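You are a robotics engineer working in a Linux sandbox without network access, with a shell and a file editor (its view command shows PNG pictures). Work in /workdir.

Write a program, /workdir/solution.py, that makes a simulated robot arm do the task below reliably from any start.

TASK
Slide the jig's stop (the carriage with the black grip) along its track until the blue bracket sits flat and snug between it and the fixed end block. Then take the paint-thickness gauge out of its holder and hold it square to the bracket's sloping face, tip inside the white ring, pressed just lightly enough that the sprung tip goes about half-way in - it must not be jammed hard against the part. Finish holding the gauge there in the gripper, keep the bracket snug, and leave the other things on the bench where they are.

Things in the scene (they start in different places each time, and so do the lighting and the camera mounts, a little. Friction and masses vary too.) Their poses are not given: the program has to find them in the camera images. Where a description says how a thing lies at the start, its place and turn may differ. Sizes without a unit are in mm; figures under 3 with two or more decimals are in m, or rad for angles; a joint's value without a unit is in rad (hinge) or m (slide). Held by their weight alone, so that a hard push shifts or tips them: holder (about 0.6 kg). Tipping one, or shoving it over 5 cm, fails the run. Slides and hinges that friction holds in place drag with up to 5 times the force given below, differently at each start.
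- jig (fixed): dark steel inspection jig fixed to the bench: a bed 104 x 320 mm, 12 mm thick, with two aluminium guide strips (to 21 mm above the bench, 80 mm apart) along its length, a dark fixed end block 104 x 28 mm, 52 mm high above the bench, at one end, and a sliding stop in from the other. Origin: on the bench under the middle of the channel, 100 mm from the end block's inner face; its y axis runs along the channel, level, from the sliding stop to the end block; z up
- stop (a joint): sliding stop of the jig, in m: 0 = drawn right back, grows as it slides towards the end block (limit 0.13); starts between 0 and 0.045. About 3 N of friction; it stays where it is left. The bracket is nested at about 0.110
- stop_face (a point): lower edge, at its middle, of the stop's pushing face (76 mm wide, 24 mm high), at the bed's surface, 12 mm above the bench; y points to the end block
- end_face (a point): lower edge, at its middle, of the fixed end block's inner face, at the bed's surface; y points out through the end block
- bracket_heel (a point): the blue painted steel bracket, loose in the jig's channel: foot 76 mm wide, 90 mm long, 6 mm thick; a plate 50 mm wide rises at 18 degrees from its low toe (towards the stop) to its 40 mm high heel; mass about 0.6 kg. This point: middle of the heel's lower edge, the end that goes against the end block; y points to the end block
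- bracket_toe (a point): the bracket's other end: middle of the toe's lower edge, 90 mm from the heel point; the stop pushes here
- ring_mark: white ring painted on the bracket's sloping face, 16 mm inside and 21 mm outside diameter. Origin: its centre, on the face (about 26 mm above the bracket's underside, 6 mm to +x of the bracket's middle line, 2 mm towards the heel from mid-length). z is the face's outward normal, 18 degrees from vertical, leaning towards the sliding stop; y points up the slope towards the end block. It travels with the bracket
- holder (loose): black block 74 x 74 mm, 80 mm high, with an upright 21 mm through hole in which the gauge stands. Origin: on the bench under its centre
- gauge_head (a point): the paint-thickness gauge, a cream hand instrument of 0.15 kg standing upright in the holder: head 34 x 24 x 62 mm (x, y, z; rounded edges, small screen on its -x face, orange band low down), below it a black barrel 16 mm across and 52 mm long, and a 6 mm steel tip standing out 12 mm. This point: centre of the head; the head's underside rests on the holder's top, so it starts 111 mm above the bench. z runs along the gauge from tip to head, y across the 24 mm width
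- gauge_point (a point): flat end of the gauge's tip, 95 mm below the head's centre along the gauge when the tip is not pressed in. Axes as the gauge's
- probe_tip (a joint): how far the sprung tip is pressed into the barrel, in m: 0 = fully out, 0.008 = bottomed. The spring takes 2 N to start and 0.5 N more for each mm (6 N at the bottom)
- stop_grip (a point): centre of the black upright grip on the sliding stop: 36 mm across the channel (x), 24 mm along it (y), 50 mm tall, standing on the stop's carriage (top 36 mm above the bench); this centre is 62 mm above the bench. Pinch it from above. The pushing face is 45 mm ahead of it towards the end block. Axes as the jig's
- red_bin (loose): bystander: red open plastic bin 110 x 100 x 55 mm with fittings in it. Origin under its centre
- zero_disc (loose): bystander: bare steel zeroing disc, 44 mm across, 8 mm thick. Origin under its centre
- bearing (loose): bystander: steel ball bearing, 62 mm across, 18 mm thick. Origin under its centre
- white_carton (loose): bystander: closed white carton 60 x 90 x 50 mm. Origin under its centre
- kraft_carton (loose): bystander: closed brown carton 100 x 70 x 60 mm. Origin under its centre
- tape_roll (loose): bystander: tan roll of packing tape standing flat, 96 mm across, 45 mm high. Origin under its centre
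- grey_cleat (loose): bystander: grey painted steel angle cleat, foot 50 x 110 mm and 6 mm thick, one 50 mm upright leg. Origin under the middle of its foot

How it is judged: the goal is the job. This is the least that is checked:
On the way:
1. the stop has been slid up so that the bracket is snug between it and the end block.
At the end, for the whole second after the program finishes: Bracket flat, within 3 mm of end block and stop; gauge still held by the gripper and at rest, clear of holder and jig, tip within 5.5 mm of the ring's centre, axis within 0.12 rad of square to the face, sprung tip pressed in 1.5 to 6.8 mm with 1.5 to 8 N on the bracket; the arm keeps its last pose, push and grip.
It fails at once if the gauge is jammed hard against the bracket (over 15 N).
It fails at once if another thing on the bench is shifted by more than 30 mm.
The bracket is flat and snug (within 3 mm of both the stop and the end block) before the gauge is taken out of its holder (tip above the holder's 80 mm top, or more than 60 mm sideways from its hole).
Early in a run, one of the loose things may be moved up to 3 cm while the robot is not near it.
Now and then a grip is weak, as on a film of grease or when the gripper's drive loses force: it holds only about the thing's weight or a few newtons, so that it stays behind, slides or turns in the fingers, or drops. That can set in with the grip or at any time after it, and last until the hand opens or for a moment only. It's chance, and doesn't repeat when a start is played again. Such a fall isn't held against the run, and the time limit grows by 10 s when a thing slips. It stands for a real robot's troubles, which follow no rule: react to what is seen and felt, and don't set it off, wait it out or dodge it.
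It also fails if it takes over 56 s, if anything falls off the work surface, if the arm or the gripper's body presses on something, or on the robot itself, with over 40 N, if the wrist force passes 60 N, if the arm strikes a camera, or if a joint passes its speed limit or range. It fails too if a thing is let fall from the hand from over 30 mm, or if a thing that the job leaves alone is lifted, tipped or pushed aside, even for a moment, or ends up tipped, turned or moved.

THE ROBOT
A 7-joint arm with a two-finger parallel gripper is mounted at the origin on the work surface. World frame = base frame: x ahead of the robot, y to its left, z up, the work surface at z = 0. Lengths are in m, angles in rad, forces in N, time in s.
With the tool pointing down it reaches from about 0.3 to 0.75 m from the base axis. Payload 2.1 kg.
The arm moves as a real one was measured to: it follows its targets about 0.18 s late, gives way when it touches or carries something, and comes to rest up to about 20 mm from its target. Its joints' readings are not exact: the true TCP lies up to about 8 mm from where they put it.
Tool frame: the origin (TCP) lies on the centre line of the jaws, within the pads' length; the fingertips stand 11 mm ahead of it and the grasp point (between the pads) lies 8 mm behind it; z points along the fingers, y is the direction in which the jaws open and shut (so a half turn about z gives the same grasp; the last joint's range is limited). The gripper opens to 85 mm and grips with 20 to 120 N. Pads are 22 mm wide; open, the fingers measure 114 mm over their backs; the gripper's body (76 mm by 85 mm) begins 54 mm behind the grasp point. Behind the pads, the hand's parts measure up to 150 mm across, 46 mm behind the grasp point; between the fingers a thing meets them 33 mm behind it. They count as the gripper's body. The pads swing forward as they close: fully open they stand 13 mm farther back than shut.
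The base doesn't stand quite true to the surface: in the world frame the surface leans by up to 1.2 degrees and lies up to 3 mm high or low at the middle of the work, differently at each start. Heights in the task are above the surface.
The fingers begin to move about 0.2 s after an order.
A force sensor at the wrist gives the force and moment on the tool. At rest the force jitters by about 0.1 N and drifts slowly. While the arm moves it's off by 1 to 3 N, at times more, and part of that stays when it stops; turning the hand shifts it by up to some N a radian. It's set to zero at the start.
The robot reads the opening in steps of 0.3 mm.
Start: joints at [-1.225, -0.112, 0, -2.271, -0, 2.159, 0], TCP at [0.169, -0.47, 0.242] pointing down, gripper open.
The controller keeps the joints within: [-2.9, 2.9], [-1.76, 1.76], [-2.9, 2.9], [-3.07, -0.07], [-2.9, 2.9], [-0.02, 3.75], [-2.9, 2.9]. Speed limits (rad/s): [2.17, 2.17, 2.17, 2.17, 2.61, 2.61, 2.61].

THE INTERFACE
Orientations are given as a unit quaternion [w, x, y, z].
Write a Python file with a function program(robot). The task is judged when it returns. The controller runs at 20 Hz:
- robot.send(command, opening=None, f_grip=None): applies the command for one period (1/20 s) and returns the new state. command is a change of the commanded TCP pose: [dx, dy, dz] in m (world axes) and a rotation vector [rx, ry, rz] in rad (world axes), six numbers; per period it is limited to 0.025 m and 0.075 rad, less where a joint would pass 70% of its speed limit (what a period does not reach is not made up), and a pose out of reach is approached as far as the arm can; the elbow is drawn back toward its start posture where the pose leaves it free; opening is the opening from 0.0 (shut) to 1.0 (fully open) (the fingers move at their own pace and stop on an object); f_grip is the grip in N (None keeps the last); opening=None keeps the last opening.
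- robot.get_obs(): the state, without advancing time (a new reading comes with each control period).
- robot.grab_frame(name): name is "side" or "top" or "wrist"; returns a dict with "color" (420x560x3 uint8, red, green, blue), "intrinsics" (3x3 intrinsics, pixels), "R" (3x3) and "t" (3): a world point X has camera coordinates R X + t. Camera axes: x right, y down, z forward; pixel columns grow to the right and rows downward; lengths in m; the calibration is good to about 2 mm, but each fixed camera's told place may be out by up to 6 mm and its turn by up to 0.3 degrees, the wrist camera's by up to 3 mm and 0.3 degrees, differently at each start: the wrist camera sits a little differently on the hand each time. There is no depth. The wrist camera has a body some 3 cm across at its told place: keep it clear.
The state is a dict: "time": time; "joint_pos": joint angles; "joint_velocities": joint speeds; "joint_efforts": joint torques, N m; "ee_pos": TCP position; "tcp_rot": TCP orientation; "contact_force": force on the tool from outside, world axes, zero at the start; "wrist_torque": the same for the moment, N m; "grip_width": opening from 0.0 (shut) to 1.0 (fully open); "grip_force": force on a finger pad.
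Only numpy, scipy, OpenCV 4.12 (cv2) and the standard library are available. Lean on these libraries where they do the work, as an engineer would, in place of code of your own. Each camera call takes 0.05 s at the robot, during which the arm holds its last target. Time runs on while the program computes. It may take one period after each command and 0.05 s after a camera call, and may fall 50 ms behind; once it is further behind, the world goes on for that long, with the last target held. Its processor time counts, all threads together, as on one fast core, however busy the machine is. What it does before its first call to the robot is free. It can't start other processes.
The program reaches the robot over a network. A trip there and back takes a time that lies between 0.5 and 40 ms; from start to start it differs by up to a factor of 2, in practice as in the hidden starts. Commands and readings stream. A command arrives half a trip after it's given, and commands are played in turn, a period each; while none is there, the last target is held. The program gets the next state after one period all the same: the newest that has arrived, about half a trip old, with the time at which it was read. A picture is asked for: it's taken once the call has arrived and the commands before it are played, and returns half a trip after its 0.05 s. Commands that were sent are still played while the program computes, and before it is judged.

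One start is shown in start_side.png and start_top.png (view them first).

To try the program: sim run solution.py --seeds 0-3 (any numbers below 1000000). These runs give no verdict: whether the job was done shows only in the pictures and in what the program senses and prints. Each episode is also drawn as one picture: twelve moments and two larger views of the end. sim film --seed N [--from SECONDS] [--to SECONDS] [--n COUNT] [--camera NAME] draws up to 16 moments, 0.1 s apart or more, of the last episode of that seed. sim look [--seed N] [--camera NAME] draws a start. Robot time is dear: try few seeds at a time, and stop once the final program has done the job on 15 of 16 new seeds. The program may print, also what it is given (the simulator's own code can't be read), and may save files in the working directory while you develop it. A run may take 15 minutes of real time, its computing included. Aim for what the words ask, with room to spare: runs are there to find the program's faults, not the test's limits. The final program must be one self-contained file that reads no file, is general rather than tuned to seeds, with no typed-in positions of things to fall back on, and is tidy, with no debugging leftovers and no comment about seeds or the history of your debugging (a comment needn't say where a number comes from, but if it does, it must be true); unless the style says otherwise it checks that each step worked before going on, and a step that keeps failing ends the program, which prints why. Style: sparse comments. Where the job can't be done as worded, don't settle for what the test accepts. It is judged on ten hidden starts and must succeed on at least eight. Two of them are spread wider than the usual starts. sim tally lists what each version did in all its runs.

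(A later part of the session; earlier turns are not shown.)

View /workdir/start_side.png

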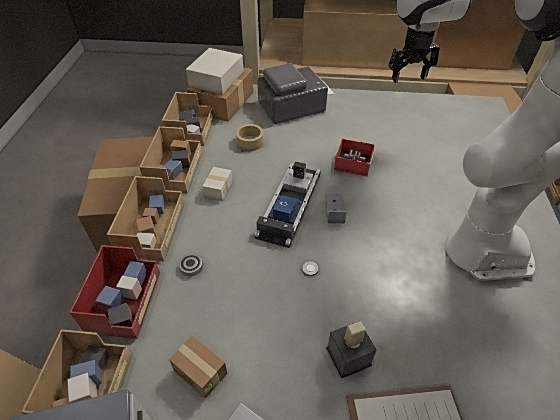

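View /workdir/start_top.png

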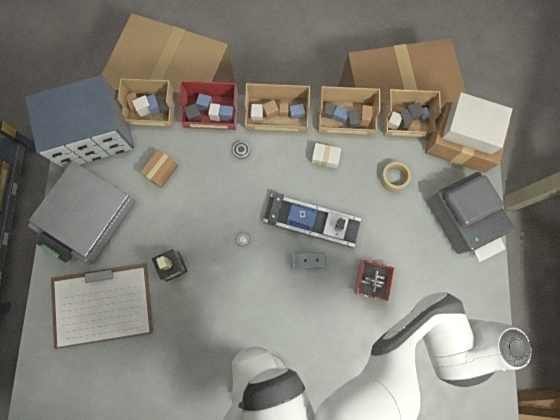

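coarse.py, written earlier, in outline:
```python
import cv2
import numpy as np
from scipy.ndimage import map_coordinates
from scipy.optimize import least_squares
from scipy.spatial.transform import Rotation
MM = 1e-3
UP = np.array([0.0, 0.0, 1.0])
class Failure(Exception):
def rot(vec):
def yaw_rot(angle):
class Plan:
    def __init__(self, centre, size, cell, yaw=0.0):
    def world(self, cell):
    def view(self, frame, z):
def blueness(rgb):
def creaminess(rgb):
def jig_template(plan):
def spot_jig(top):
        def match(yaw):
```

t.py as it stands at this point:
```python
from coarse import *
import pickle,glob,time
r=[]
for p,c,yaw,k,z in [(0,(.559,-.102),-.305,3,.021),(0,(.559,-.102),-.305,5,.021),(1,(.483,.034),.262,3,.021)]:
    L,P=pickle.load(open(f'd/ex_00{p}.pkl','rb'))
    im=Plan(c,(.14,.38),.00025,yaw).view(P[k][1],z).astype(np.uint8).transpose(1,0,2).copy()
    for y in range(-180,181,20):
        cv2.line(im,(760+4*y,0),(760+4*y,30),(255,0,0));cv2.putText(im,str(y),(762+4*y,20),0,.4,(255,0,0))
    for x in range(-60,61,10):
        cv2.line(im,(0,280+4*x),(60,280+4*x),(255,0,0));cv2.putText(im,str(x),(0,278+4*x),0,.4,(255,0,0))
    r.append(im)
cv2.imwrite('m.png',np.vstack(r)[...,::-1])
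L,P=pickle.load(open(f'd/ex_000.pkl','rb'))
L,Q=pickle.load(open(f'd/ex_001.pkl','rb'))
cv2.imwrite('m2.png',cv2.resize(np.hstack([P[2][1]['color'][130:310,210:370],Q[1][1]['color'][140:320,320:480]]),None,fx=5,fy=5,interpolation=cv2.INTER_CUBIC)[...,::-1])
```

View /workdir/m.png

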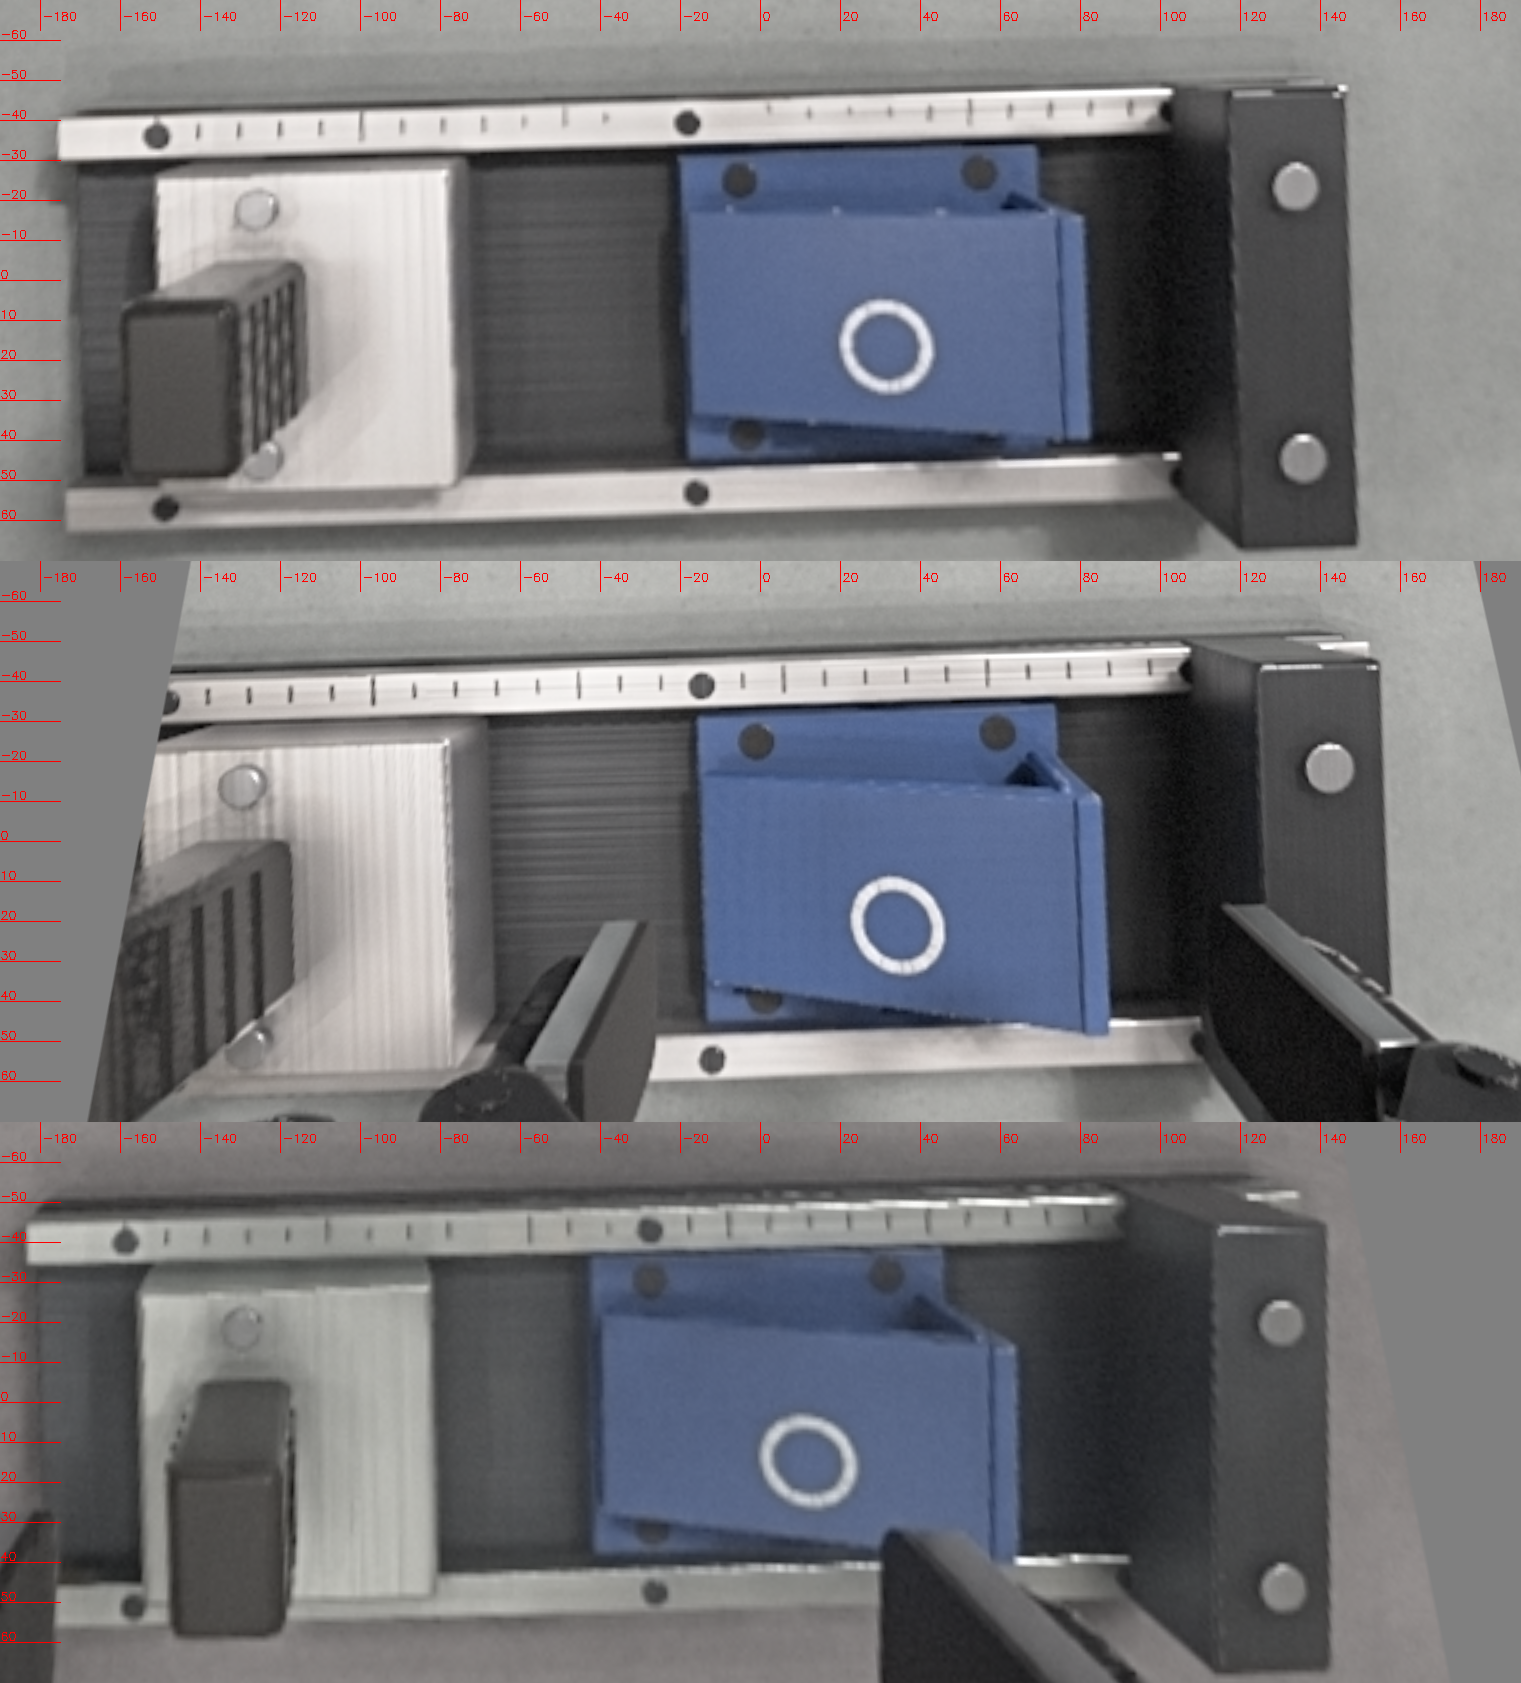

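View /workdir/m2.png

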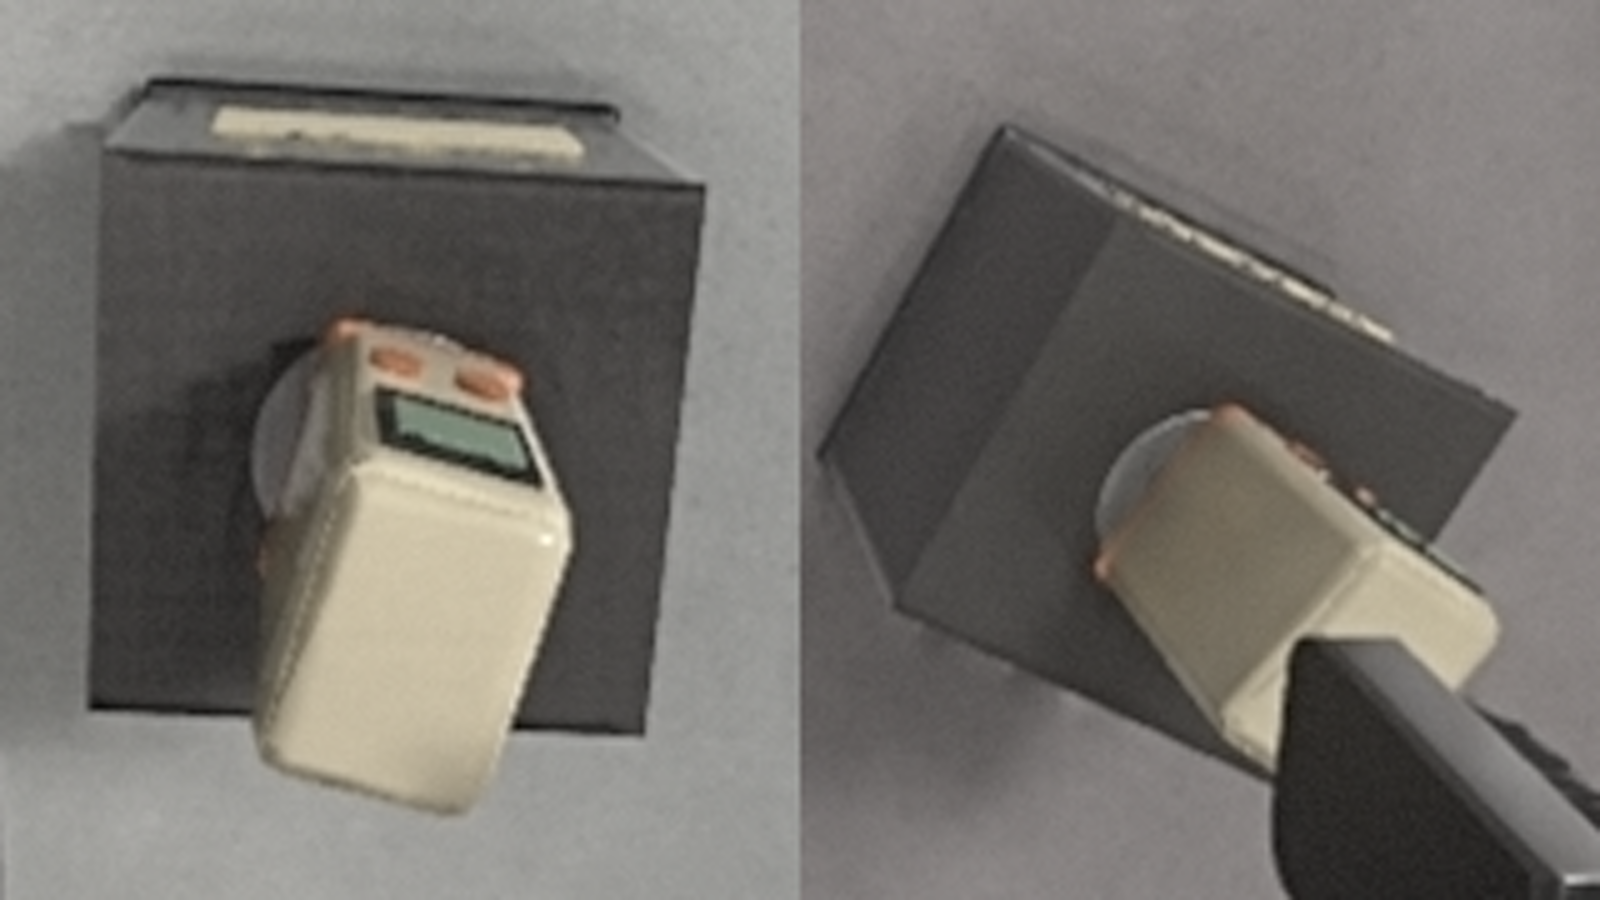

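```bash
cd /workdir; cat > t.py <<'E'
from coarse import *
import pickle,glob,time
r=[]
for s in (3,6,7,12,14,15):
    o,F=pickle.load(open(f'd/start_{s:03d}.pkl','rb'))
    r.append(np.hstack([Plan((.52,0),(.5,1.2),.0015).view(F[c],.075).astype(np.uint8).transpose(1,0,2) for c in('top','side')]))
cv2.imwrite('m.png',np.vstack(r)[...,::-1])
E
python3 t.py
```

View /workdir/m.png

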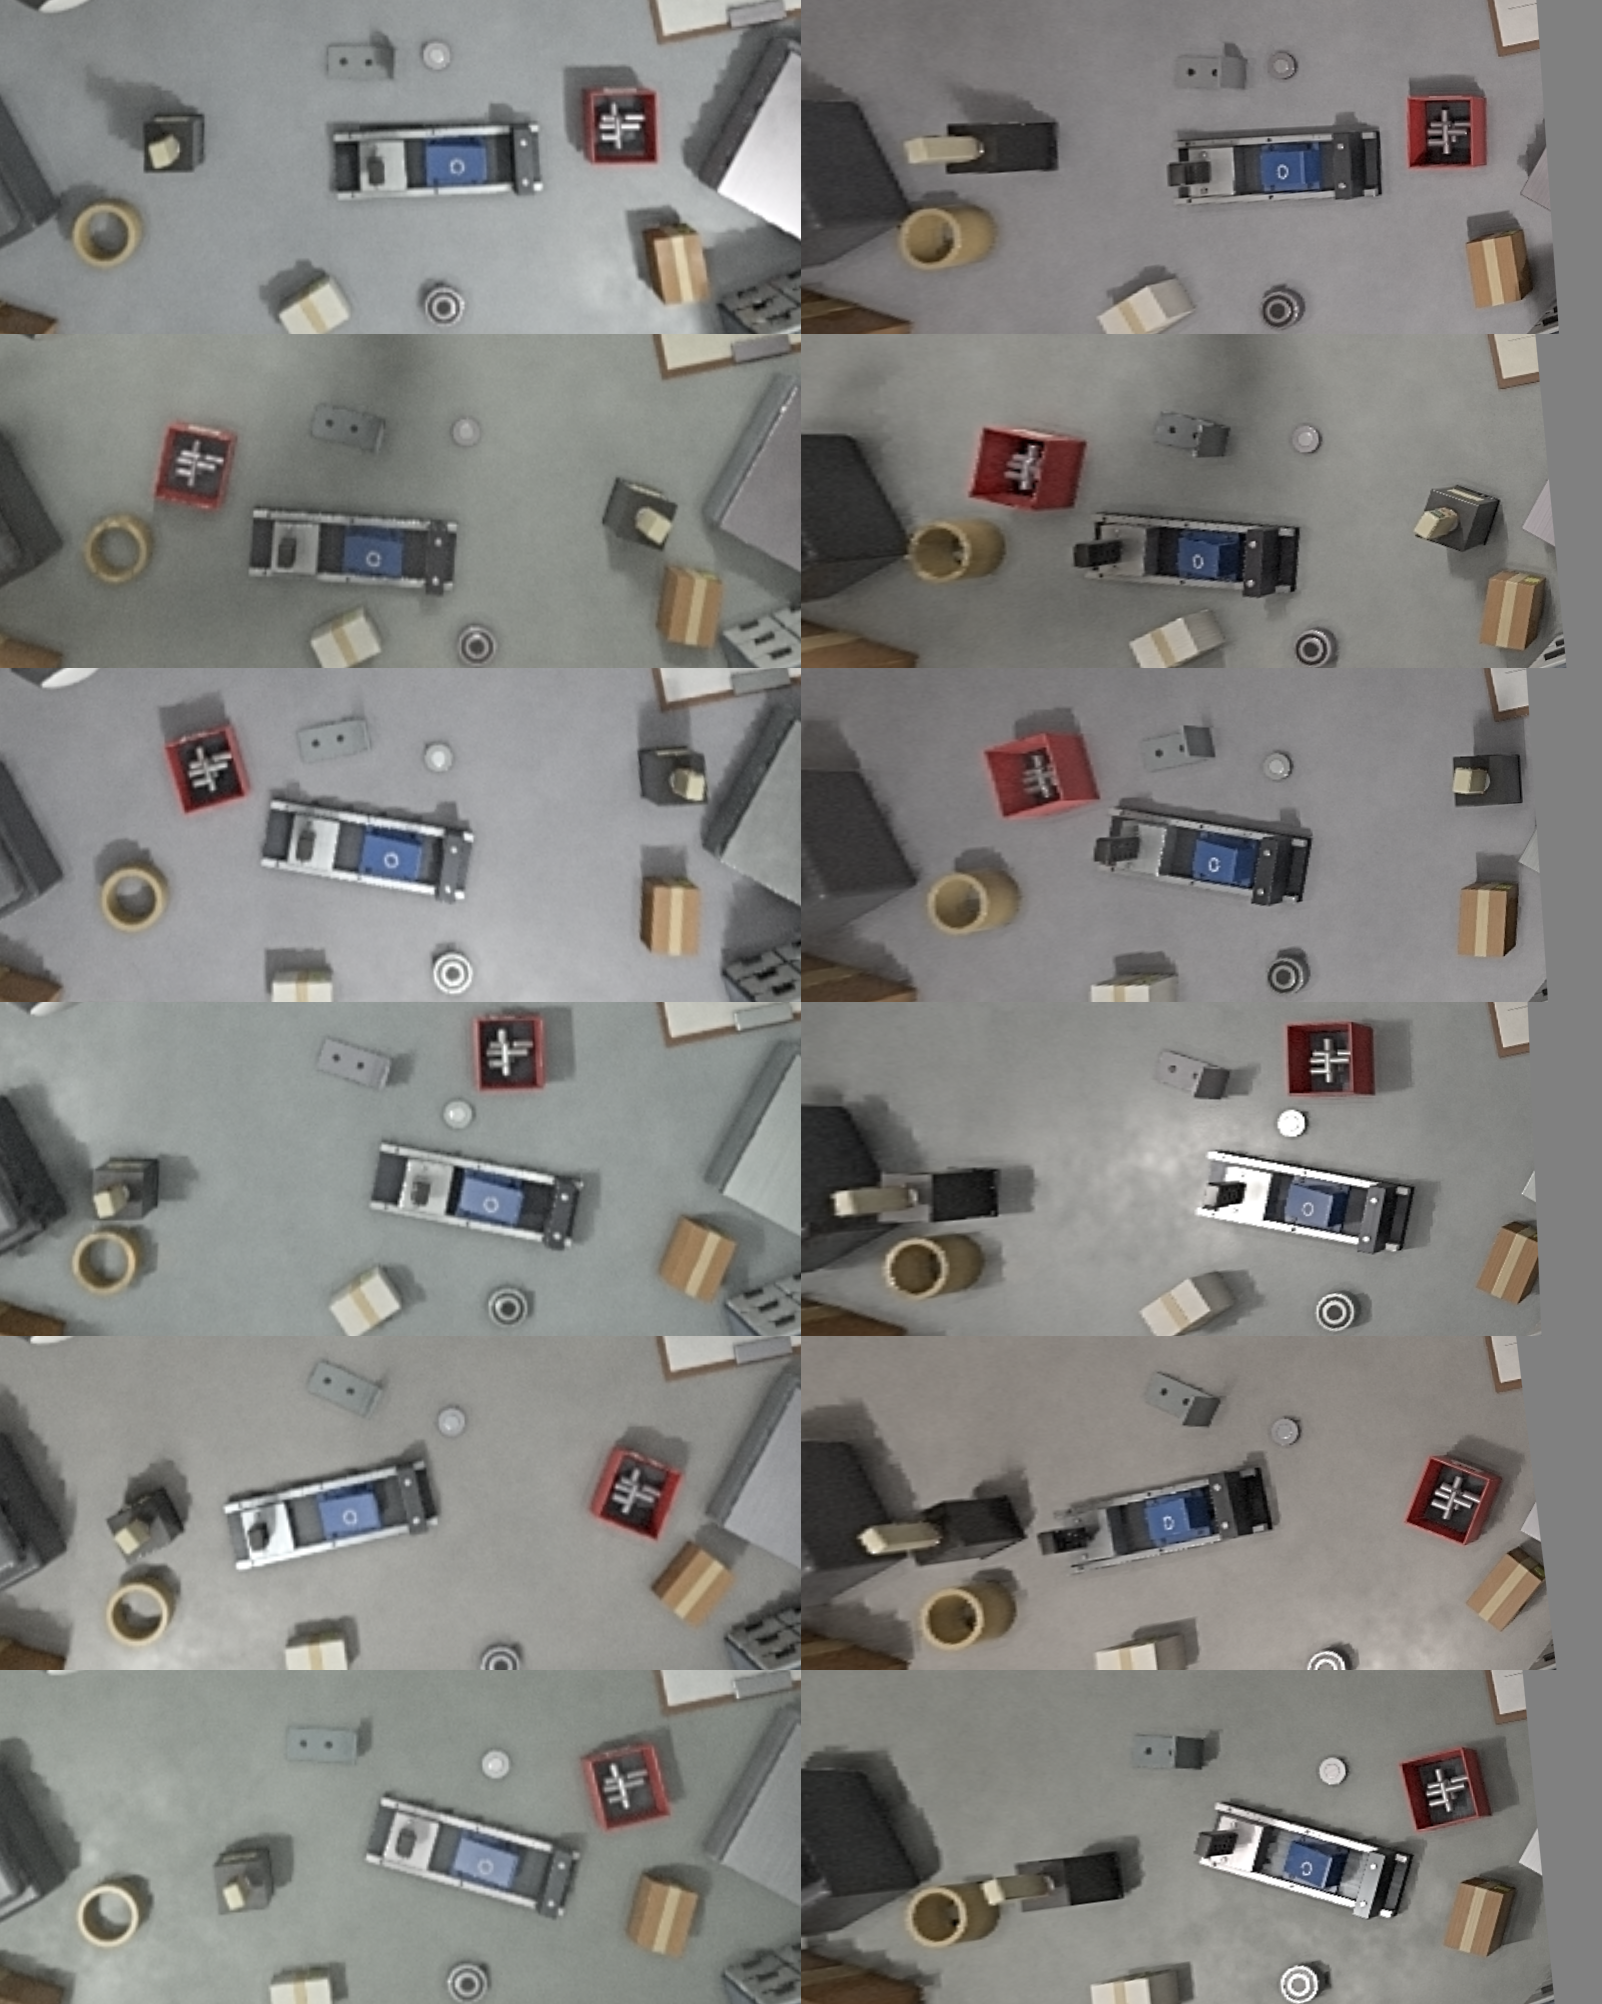

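```bash
cd /workdir; cat > vis.py <<'E'
"""Nest the bracket in the jig, then hold the thickness gauge on the bracket's ring mark."""
import cv2
import numpy as np
from scipy.ndimage import map_coordinates
from scipy.optimize import least_squares
from scipy.spatial.transform import Rotation

MM = 1e-3
X, Y, Z = np.eye(3)
norm = np.linalg.norm


class Failure(Exception):
    """A step that could not be done."""


class Pose:
    def __init__(self, p=(0, 0, 0), R=np.eye(3)):
        self.p, self.R = np.array(p, float), R

    def __matmul__(self, other):
        if isinstance(other, Pose):
            return Pose(self @ other.p, self.R @ other.R)
        return np.asarray(other) @ self.R.T + self.p

    def inv(self):
        return Pose(-self.R.T @ self.p, self.R.T)

    def shifted(self, offset):
        return Pose(self.p + offset, self.R)

    def nudged(self, twist):
        return self @ Pose(twist[:3], rot(twist[3:]))


def mm(*values):
    return np.array(values, float) * MM


def rot(vector):
    return cv2.Rodrigues(np.array(vector, float))[0]


def difference(a, b):
    """Shift and rotation vector, in world axes, that take pose b to pose a."""
    return np.r_[a.p - b.p, Rotation.from_matrix(a.R @ b.R.T).as_rotvec()]


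def lattice(*axes):
    return np.stack(np.meshgrid(*axes, indexing="ij"), -1).reshape(-1, len(axes))


def heading(vector):
    return np.arctan2(vector[1], vector[0])


# Jig frame
SCREWS = lattice([-45, 45], [-160, -30], [21.5]) * MM
BOLTS = lattice([-30, 30], [114], [54]) * MM
NESTED_FACE = 10 * MM
RING = Pose(mm(6, 57, 38), rot(np.radians(18) * X))

# Gauge frame
TIP = mm(0, 0, -95)
BALL = np.array([v / norm(v) for v in lattice(*[range(-2, 3)] * 3) if abs(v).max() == 2])
HEAD = (lattice([-13, 13], [-8, 8], [-27, 27])[:, None] + 4 * BALL).reshape(-1, 3) * MM
CIRCLE = np.array([rot(a * Z)[:, 0] for a in np.linspace(0, 2 * np.pi, 36, endpoint=False)])
BARREL = np.vstack([8 * CIRCLE - 31 * Z, 8 * CIRCLE - 83 * Z]) * MM


# ---------------------------------------------------------------- pictures

class Picture:
    """A camera frame; `camera` is the camera's pose in the frame in which things are sought."""

    def __init__(self, frame, mount_error=np.zeros(3)):
        self.K = frame["intrinsics"]
        self.camera = Pose(frame["t"] + mount_error, frame["R"]).inv()
        self.rgb = cv2.GaussianBlur(frame["color"].astype(np.float32), (0, 0), 0.7)
        r, g, b = cv2.split(self.rgb)
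        self.red = r
        self.light = np.log(np.maximum(np.maximum(r, g), b) + 20)
        self.blue = (b - r) / (b + r + 40)
        self.cream = (np.minimum(r, g) - b) / (g + 40)

    def project(self, points):
        q = (self.camera.inv() @ points) @ self.K.T
        return q[..., :2] / q[..., 2:]

    def on_level(self, pixel, z):
        ray = self.camera.R @ np.linalg.solve(self.K, np.r_[pixel, 1])
        return self.camera.p + ray * (z - self.camera.p[2]) / ray[2]


def sample(image, pixels):
    return map_coordinates(image, [pixels[..., 1], pixels[..., 0]], order=1, mode="nearest")


def peak(scores):
    """Highest value of an image and its place, to a fraction of a pixel."""
    _, best, _, at = cv2.minMaxLoc(scores)
    near = cv2.getRectSubPix(np.float32(scores), (3, 3), at)
    return best, np.add(at, [(c - a) / (2 * (2 * b - a - c) + 1e-9) for a, b, c in (near[1], near[:, 1])])


def annulus(inner, outer):
    n = int(outer) + 1
    radius = np.hypot(*np.mgrid[-n:n + 1, -n:n + 1])
    kernel = np.clip(outer + 0.5 - radius, 0, 1) * np.clip(radius + 0.5 - inner, 0, 1)
    return np.float32(kernel / kernel.sum())


def ring_mean(image, inner, outer):
    return cv2.filter2D(image, -1, annulus(inner, outer))


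class Plan:
    """A grid in the xy plane of a pose and centred on it, onto which pictures are resampled."""

    def __init__(self, pose, size, cell):
        self.shape = tuple(int(round(s / cell)) + 1 for s in size)
        self.axes = pose.R[:, :2] * cell
        self.corner = pose.p - self.axes @ (np.array(self.shape) - 1) / 2

    def point(self, cell):
        return self.corner + self.axes @ cell

    def view(self, picture, image, rise=0.0):
        rays = np.c_[self.axes, self.corner + rise * Z - picture.camera.p]
        return cv2.warpPerspective(image, picture.K @ picture.camera.R.T @ rays, self.shape,
                                   flags=cv2.INTER_LINEAR | cv2.WARP_INVERSE_MAP, borderMode=cv2.BORDER_REPLICATE)


# ---------------------------------------------------------------- finding the jig

def spot_jig(top, side):
    """Rough pose of the jig: the blue bracket, then the strips and end block around it."""
    bench = Plan(Pose([0.52, 0, 0.035]), (0.52, 1.0), 4 * MM)
    blue = np.minimum(*[np.clip(bench.view(p, p.blue), 0, 0.25) for p in (top, side)])
    bracket = bench.point(peak(ring_mean(blue, 0, 10))[1])
    x, y = np.meshgrid(np.abs(np.arange(-64, 65, 2)), np.arange(-194, 155, 2))
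    template = np.full(x.shape, 0.7, np.float32)
    bed = (x < 53) & (y > -181) & (y < 141)
    template[bed] = 0.2
    template[bed & (x > 39) & (x < 51)] = 0.9
    template[bed & (y > 99) & (y < 129)] = 0.2
    template[(x < 39) & (y > -150) & (y < -75)] = 0.6
    shade = np.clip(top.light - 5 * np.clip(top.blue - 0.06, 0, 0.15), 4.2, None)

    def match(yaw):
        plan = Plan(Pose(bracket, rot(yaw * Z)) @ Pose(mm(0, -42, -13)), (0.16, 0.44), 2 * MM)
        score, at = peak(cv2.matchTemplate(plan.view(top, shade), template, cv2.TM_CCOEFF_NORMED))
        return score, yaw, plan.point(at + (32, 97)) * (1, 1, 0)

    score, yaw, origin = max(map(match, np.radians(np.arange(-180, 180, 2))))
    print(round(score,2),end=' ')
    return Pose(origin, rot(yaw * Z))


def find_jig(picture, guess):
    """Pose of the jig from the screws in its strips and the bolts in its end block, or None."""
    marks = np.vstack([SCREWS, BOLTS])
    plans = [Plan(guess @ Pose(m), (0.08, 0.08), 0.5 * MM) for m in marks]
    scores = []
    for i, plan in enumerate(plans):
        radius, size, sign = (6, 9, -1) if i < len(SCREWS) else (10, 16, 1)
        disc = np.float32(np.clip(radius + 0.5 - np.hypot(*np.mgrid[-size:size + 1, -size:size + 1]), 0, 1))
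        view = plan.view(picture, picture.light)
        likeness = np.pad(cv2.matchTemplate(view, sign * disc, cv2.TM_CCOEFF_NORMED), size)
        contrast = sign * (ring_mean(view, 0, radius) - ring_mean(view, radius, size))
        scores.append(np.clip(likeness, 0, 1) * np.clip(contrast / 0.12, 0, 1))

    def vote(turn):
        shifts = (marks @ rot(turn * Z).T - marks)[:, :2] / (0.5 * MM)
        total, at = peak(sum(cv2.getRectSubPix(s, s.shape, 80 + d) for s, d in zip(spread, shifts)))
        return total, turn, at + shifts

    spread = [cv2.blur(cv2.dilate(s, np.ones((15, 15))), (7, 7)) for s in scores]
    seen, pixels = [], []
    for mark, plan, score, at in zip(marks, plans, scores, max(map(vote, np.linspace(-0.1, 0.1, 17)))[2]):
        window = cv2.circle(np.zeros_like(score), np.int32(at), 16, 1, -1)
        best, at = peak(score * window)
        if best > 0.45:
            seen.append(mark)
            pixels.append(picture.project(plan.point(at)))
    level = Pose(guess.p, rot(heading(guess.R[:, 0]) * Z))

    def misfit(twist):
        errors = picture.project(level.nudged(twist) @ seen) - pixels
        return np.r_[errors.ravel() / 0.4, twist / (0.05, 0.05, 0.01, 0.015, 0.015, 0.2)]

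    while len(seen) >= 4:
        fit = least_squares(misfit, np.zeros(6), method="lm")
        errors = 0.4 * norm(fit.fun[:-6].reshape(-1, 2), axis=1)
        if errors.max() < 1.2:
            print('  jig',(0.4*fit.fun[:-6]).round(1))
            return level.nudged(fit.x)
        del seen[errors.argmax()], pixels[errors.argmax()]
    return None


def find_stop(picture, jig):
    """Place of the stop's pushing face along the jig's y axis."""
    def shade(points, places):
        return sample(image, picture.project(jig @ (points * MM + places[:, None, None] * Y))).mean(axis=1)

    image = np.log(picture.red + 20)
    near = np.sign((jig.inv() @ picture.camera.p)[0])
    across = np.linspace(-30, 30, 13)
    places = np.arange(-106, 32, 1.0) * MM
    carriage = shade(lattice(across, [-2, -6, -12], [36]), places) + shade(
        lattice([33 * near], np.arange(-68, 0, 2), [36]), places)
    grip = shade(lattice([-12, 0, 12], np.arange(-56, -33, 2), [50, 70, 86]), places)
    beyond = shade(lattice(across, [-76, -72, 2, 6], [36]), places)
    places = places[np.argmax(carriage - grip - beyond)] + np.arange(-4, 4, 0.1) * MM
    step = shade(lattice(across, [-0.8], [36]), places) - shade(lattice(across, [0.8], [36]), places)
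    return places[np.argmax(step)]


def find_ring(picture, guess, reach):
    """Pose of the ring mark, sought in the plane of the guess, or None. Part of it may be hidden."""
    cell = 0.4 * MM
    plan = Plan(guess, [2 * reach + 30 * MM] * 2, cell)
    white = cv2.morphologyEx(plan.view(picture, np.log(picture.red + 20)), cv2.MORPH_TOPHAT,
                             cv2.getStructuringElement(cv2.MORPH_ELLIPSE, (13, 13)))
    score = ring_mean(white, 20, 26.25) - (ring_mean(white, 14, 19) + ring_mean(white, 27.25, 32)) / 2
    margin = int(15 * MM / cell)
    best, at = peak(score[margin:-margin, margin:-margin])
    print('  ring',round(best,2))
    return Pose(plan.point(at + margin), guess.R) if best > 0.05 else None


# ---------------------------------------------------------------- finding the gauge

def spot_holder(top, side):
    """Likely places of the gauge's head, best first: cream in both cameras, over a lone dark block."""
    bench = Plan(Pose([0.47, 0, 0.111]), (0.6, 1.2), 3 * MM)
    score = 1.0
    for picture in (top, side):
        cream = bench.view(picture, picture.cream, 17 * MM)
        cream = np.clip((cream - np.median(cream)) / 0.08, 0, 1)
        score = score * np.clip(ring_mean(cream, 0, 4.5) - ring_mean(cream, 9, 13), 0, None)
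    light = bench.view(top, top.light, -40 * MM)
    score *= np.clip(ring_mean(light, 20, 26) - ring_mean(light, 8, 12), 0, 0.4)
    places = []
    for _ in range(3):
        best, at = peak(score)
        print(round(best,3),end=' ')
        places.append(bench.point(at))
        cv2.circle(score, np.int32(at), 20, 0, -1)
    return places


def outline(picture, pose, solid, spacing=3.0):
    """Points along a convex solid's outline, in its own frame, and their outward normals in the picture."""
    pixels = picture.project(pose @ solid)
    hull = cv2.convexHull(np.float32(pixels), returnPoints=False).ravel()
    hull = np.r_[hull, hull[0]]
    sides = np.diff(pixels[hull], axis=0)
    along = np.r_[0, np.cumsum(norm(sides, axis=1))]
    stations = np.arange(spacing / 2, along[-1], spacing)
    points = np.stack([np.interp(stations, along, c) for c in solid[hull].T], axis=1)
    normals = sides[np.searchsorted(along, stations) - 1] @ [[0, -1], [1, 0]]
    return points, normals / norm(normals, axis=1, keepdims=True)


def find_edges(picture, pixels, normals, reach, inside):
    """Distance along each normal to the edge across which `inside` falls, and whether there is one."""
    steps = np.arange(-reach - 2, reach + 2.01, 0.5)
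    lines = pixels[:, None] + steps[:, None] * normals[:, None]
    rgb = cv2.remap(picture.rgb, np.float32(lines), None, cv2.INTER_LINEAR, borderMode=cv2.BORDER_REPLICATE)
    sharpness = norm(rgb[:, 5:-3] - rgb[:, 3:-5], axis=2)
    level = sample(inside, lines)
    score = np.sqrt(sharpness) * np.clip(level[:, :-8] - level[:, 8:], 0, 0.6)
    score *= 1 - 0.4 * (steps[4:-4] / reach) ** 2
    weight = (score / (score.max(axis=1, keepdims=True) + 1e-9)) ** 8
    weight *= np.abs(np.arange(score.shape[1]) - score.argmax(axis=1)[:, None]) <= 2
    return weight @ steps[4:-4] / (weight.sum(axis=1) + 1e-9), score.max(axis=1) > 0.8


def head_colour(picture):
    return np.clip((picture.cream - 0.02) / 0.08, 0, 1)


def search_head(picture, guesses, reach):
    """The guess whose outline best covers a cream patch, moved level onto that patch, and its score."""
    centre = np.round(picture.project(guesses[0].p))
    scale = picture.K[0, 0] / norm(guesses[0].p - picture.camera.p)
    half, slack = int(45 * MM * scale), int(reach * scale)
    patch = cv2.getRectSubPix(head_colour(picture), [2 * (half + slack) + 1] * 2, centre)
    results = []
    for guess in guesses:
        pixels = picture.project(guess @ HEAD) - centre + half
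        inside = np.zeros([2 * half + 1] * 2, np.float32)
        cv2.fillConvexPoly(inside, cv2.convexHull(np.int32(pixels * 16)), 1, shift=4)
        around = cv2.dilate(inside, np.uint8(annulus(0, 5 * MM * scale) > 0)) - inside
        best, at = peak(cv2.matchTemplate(patch, inside / inside.sum() - around / around.sum(), cv2.TM_CCORR))
        results.append((Pose(picture.on_level(picture.project(guess.p) + at - slack, guess.p[2]), guess.R), best))
    return max(results, key=lambda result: result[1])


def fit_gauge(pictures, guess, sigma, reaches=(8, 4, 2.5)):
    twist = np.zeros(6)
    for reach in reaches:
        pose, matches, count = guess.nudged(twist), [], 0
        for picture in pictures:
            points, normals = outline(picture, pose, HEAD)
            pixels = picture.project(pose @ points)
            shift, found = find_edges(picture, pixels, normals, reach, head_colour(picture))
            matches.append((picture, points[found], normals[found], (pixels + shift[:, None] * normals)[found]))
            count += len(points)

        def misfit(x):
            trial = guess.nudged(x * sigma)
            return np.concatenate([((p.project(trial @ q) - e) * n).sum(axis=1) for p, q, n, e in matches] + [x])

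        fit = least_squares(misfit, twist / sigma, loss="soft_l1", f_scale=0.5, max_nfev=8)
        twist = fit.x * sigma
    global DBG;DBG=matches
    return guess.nudged(twist), np.sum(np.abs(fit.fun[:-6]) < 1.2) / count
E
cat > t.py <<'E'
from vis import *
import vis
import pickle,glob,time
np.set_printoptions(precision=3,suppress=True,linewidth=200)
r=[]
for s in range(16):
    o,F=pickle.load(open(f'd/start_{s:03d}.pkl','rb'));t=time.process_time()
    T,S=Picture(F['top']),Picture(F['side'])
    j=spot_jig(T,S);h=spot_holder(T,S)
    print(s,j.p,round(heading(j.R[:,0]),2),h[0],round(time.process_time()-t,2))
    if s<2:
        L,P=pickle.load(open(f'd/ex_00{s}.pkl','rb'))
        for k in (3,4,5,6):
            p=Picture(P[k][1]);t=time.process_time();J=find_jig(p,j)
            if J:
                R=find_ring(p,J@RING,.04)
                print(J.p*1e3,Rotation.from_matrix(J.R).as_rotvec(),find_stop(p,J),R and J.inv()@R.p,time.process_time()-t)
        p=Picture(P[1][1]);t=time.process_time()
        g,sc=search_head(p,[Pose(h[0],rot(a*Z)) for a in np.radians(np.arange(-90,90,10))],.05)
        ps=[p,Picture(P[2][1])][:2-s]
        g2,q=fit_gauge(ps,g,np.array([.01,.01,.005,.01,.01,.2]))
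        print(g.p,sc,g2.p*1e3,Rotation.from_matrix(g2.R).as_rotvec(),q,time.process_time()-t)
        for p,q,n,e in vis.DBG:
            c=np.int32(p.project(g2.p))-70
            im=cv2.resize(p.rgb[c[1]:c[1]+140,c[0]:c[0]+140],None,fx=4,fy=4)
            for u in e:cv2.circle(im,np.int32((u-c+.5)*4),2,(255,0,0),-1)
            for u in p.project(g2@outline(p,g2,HEAD)[0]):cv2.circle(im,np.int32((u-c+.5)*4),1,(0,255,0),-1)
            r.append(im)
cv2.imwrite('m.png',np.hstack(r)[...,::-1].astype(np.uint8))
E
python3 t.py
```

View /workdir/m.png

```text
0.81 0.181 0.019 0.008 0 [ 0.564 -0.089  0.   ] -0.31 [ 0.507 -0.389  0.111] 0.21
  jig [ 0.3  0.5 -0.5  0.8 -0.4 -1.   0.5 -0.4]
  ring 0.31
[568.012 -94.327  -9.481] [-0.09   0.016 -0.288] -0.08789999999999999 [0.012 0.02  0.026] 0.04656492000000001
  jig [ 0.8  0.5 -0.3  0.1 -0.9 -0.4  0.3 -0.2]
  ring 0.19
[567.224 -89.565  -8.629] [-0.043  0.088 -0.282] -0.0894 [0.016 0.019 0.026] 0.04024032000000011
[ 0.502 -0.392  0.111] 0.8079187273979187 [ 501.064 -391.692  114.367] [-0.003 -0.01  -0.3  ] 0.7515923566878981 0.04290643999999988
0.76 0.195 0.008 0.004 1 [0.48  0.047 0.   ] 0.28 [0.351 0.31  0.111] 0.21
  jig [ 0.1  0.1 -0.1  0.1 -0.3 -0.2  0.3 -0. ]
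  ring 0.07
[483.399  36.809   0.997] [-0.008 -0.002  0.282] -0.0853 [0.022 0.058 0.038] 0.04347736000000002
[0.355 0.289 0.111] 0.6563630104064941 [352.624 286.745 119.422] [ 0.008 -0.037 -0.871] 0.6538461538461539 0.024868588999999997
0.77 0.184 0.012 0.005 2 [ 0.664 -0.038  0.   ] -0.24 [ 0.51  -0.267  0.111] 0.21
0.66 0.176 0.009 0.005 3 [0.523 0.081 0.   ] 0.03 [ 0.493 -0.354  0.111] 0.21
0.73 0.211 0.007 0.007 4 [0.624 0.102 0.   ] -0.24 [0.446 0.305 0.111] 0.21
0.76 0.152 0.005 0.005 5 [0.584 0.128 0.   ] -0.14 [0.449 0.376 0.111] 0.21
0.77 0.158 0.002 0.001 6 [ 0.608 -0.053  0.   ] -0.07 [0.551 0.371 0.111] 0.2
0.63 0.162 0.012 0.006 7 [ 0.56  -0.026  0.   ] -0.17 [0.437 0.415 0.111] 0.21
0.66 0.172 0.006 0.003 8 [ 0.633 -0.004  0.   ] 0.17 [0.374 0.329 0.111] 0.2
0.74 0.159 0.014 0.008 9 [0.659 0.071 0.   ] 0.17 [ 0.555 -0.408  0.111] 0.21
0.76 0.208 0.005 0.004 10 [0.67 0.01 0.  ] -0.21 [ 0.439 -0.231  0.111] 0.19
0.75 0.157 0.01 0.005 11 [ 0.593 -0.015  0.   ] -0.28 [ 0.356 -0.418  0.111] 0.19
0.7 0.068 0.014 0.007 12 [0.579 0.148 0.   ] -0.21 [ 0.552 -0.398  0.111] 0.2
0.69 0.155 0.02 0.006 13 [0.628 0.096 0.   ] -0.14 [ 0.485 -0.332  0.111] 0.22
0.56 0.096 0.016 0.015 14 [ 0.546 -0.093  0.   ] 0.21 [ 0.555 -0.376  0.111] 0.22
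0.57 0.067 0.026 0.009 15 [0.566 0.131 0.   ] -0.28 [ 0.585 -0.228  0.111] 0.21
```

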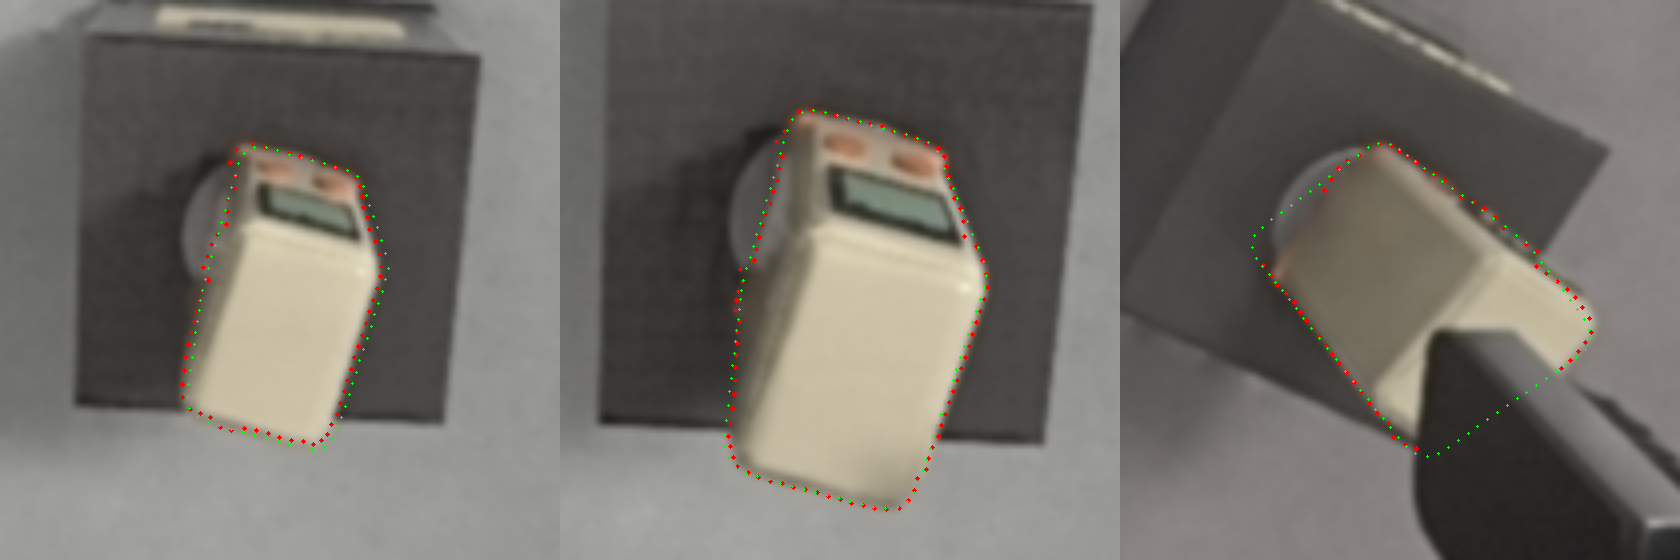

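```bash
cd /workdir; cat > t2.py <<'E'
from vis import *
import pickle
np.set_printoptions(precision=3,suppress=True,linewidth=200)
# order: s(-45,-160) s(-45,-30) s(45,-160) s(45,-30) b(-) b(+) ring
obs={(0,3):[(123,141),(281,140),(134,244),(282,243),(459,163),(449,238),(336,205)],
(0,4):[(161,195),(359,187),None,(357,314),None,None,None],
(0,5):[None,(225,178),None,(232,318),(482,217),None,(303,273)],
(0,6):[(9,172),(232,154),None,(241,275),(427,166),(421,246),(303,226)],
(1,3):[(213,198),(359,191),(221,290),(357,283),(533,212),(521,278),(400,250)],
(1,6):[(179,226),(359,208),None,(364,297),(502,218),(495,278),(386,267)]}
D=[]
for (s,k),v in obs.items():
    p=Picture(pickle.load(open(f'd/ex_00{s}.pkl','rb'))[1][k][1])
    J=Pose([[.564,-.089,0],[.48,.047,0]][s],rot([-.29,.28][s]*Z))
    o={}
    for i,u in enumerate(v):
        if u is None:continue
        c=p.on_level(u,[.0215]*4+[.054,.054,.038] and ([.0215]*4+[.054,.054,.038])[i])
        pl=Plan(Pose(c,J.R@(RING.R if i==6 else np.eye(3))),(.04,.04),.00025);im=pl.view(p,p.red)
        sc=(ring_mean(im,12,16)-ring_mean(im,0,11)) if i<4 else (ring_mean(im,0,20)-ring_mean(im,20,28)) if i<6 else ring_mean(im,32,42)
        o[i]=p.project(pl.point(peak(sc[65:-65,65:-65])[1]+65))
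    D.append((p,J,o))
for free in (0,1):
  def f(x):
    k1,bx,by,bz,r0,r1,rz,ya=x[:8];res=[]
    for n,(p,J,o) in enumerate(D):
        M=np.array([[-45,-160,21.3],[-45,-30,21.3],[45,-160,21.3],[45,-30,21.3],[-bx,by,bz],[bx,by,bz],[6,r0 if n<4 else r1,rz]])*MM
        M[6,0]+=x[8+(n>3)]*MM;M[[0,2],1]+=ya*MM
        tw=x[10+6*n:16+6*n]
        u=p.project(J.nudged(tw)@M);c=p.K[:2,2];d=(u-c)/p.K[0,0];u=c+(u-c)*(1+free*k1*(d**2).sum(1,keepdims=True))
        res+=[u[i]-o[i] for i in o]+[tw[3:5]/.05]
    return np.concatenate(res+[[(rz-38)/3,ya/3,k1*1e-3]])
  r=least_squares(f,np.r_[0,30,114,54,20,0,38,0,0,0,np.zeros(36)],x_scale='jac');print(r.x[:10],r.cost);print(r.x[10:].reshape(-1,6)*1e3);print(r.fun.round(1))
E
python3 t2.py
```

```text
[ 0.    29.241 99.598 50.135 15.105 -0.605 29.073 -7.675  3.261  5.177] 222.15772539549334
[[  3.521   2.062  10.14   90.886 -26.38   26.452]
 [  5.345   4.87   -1.377  41.001 -60.023  14.214]
 [  1.728   5.442  11.797  53.881  -7.334  24.59 ]
 [  1.803   3.455   4.918  83.526 -33.2    22.58 ]
 [  1.476  -5.587   0.177  54.326 -12.996  18.276]
 [ -7.907  -1.311   3.178 -74.247  82.421 -17.342]]
[ -1.1   1.6   0.7  -0.1  -0.9  -2.7   2.3   0.3  -1.5  -1.2   0.3   1.1   0.5   0.9   1.8  -0.5  -0.5  -0.6  -0.5   1.3   1.1  -0.7   0.8  -1.2  -0.9  -1.3   0.8   1.1  -0.7   0.7   1.   -0.5   1.1
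  -0.1  -0.7   0.1   0.6  -0.2   2.3  -1.   -1.3  -0.1   1.    1.4  -1.7  -0.2   1.7  -0.7  -1.9   0.8   2.5   0.5  -0.9  -2.5   4.6  -0.1  -1.7  -0.4   1.1  -0.4  -3.4   1.9   1.1  -0.3   4.9  -1.3
  -2.7   1.  -11.7   8.4   4.2  -1.2   0.   -5.2   3.7  -1.5  -1.5   1.6  -3.   -2.6   0. ]
[ -0.11   29.875 101.993  55.183  15.293  -1.253  29.593  -7.957   3.469   5.108] 209.2369572015314
[[  2.981   1.178   9.507  55.058 -25.252  22.682]
 [  4.497   4.904   2.286  50.207 -65.123  16.582]
 [  2.563   4.777  11.013  37.786 -25.857  21.513]
 [  0.306  -0.418   8.178 -22.808 -25.22    3.119]
 [ -1.394  -5.258   8.309  93.625 -18.137  32.796]
 [ -8.766  -1.003   5.592 -59.187  85.261 -11.049]]
[ -0.6   2.5   0.6  -0.5  -1.5  -2.6   1.9  -0.3  -1.5  -0.8   0.5   1.2   0.6   0.5   1.1  -0.5  -0.4  -0.5  -0.4   1.1   0.8  -0.7   1.   -1.3  -0.7  -0.9   0.5   0.6  -0.5   0.5   0.8  -0.1   0.8
  -0.5   0.    0.7   1.   -1.6   0.5   0.3  -0.3   0.1   0.4   0.7  -1.6  -0.2  -0.5  -0.5  -2.8   0.8   2.6  -0.3  -0.4  -2.7   5.7   0.3  -2.4  -0.8   0.7   0.5  -3.3   2.    1.9  -0.4   4.6  -1.1
  -2.2   0.9 -11.3   7.6   4.3  -0.8   0.1  -5.1   3.6  -1.6  -1.2   1.7  -2.8  -2.7  -0. ]
```

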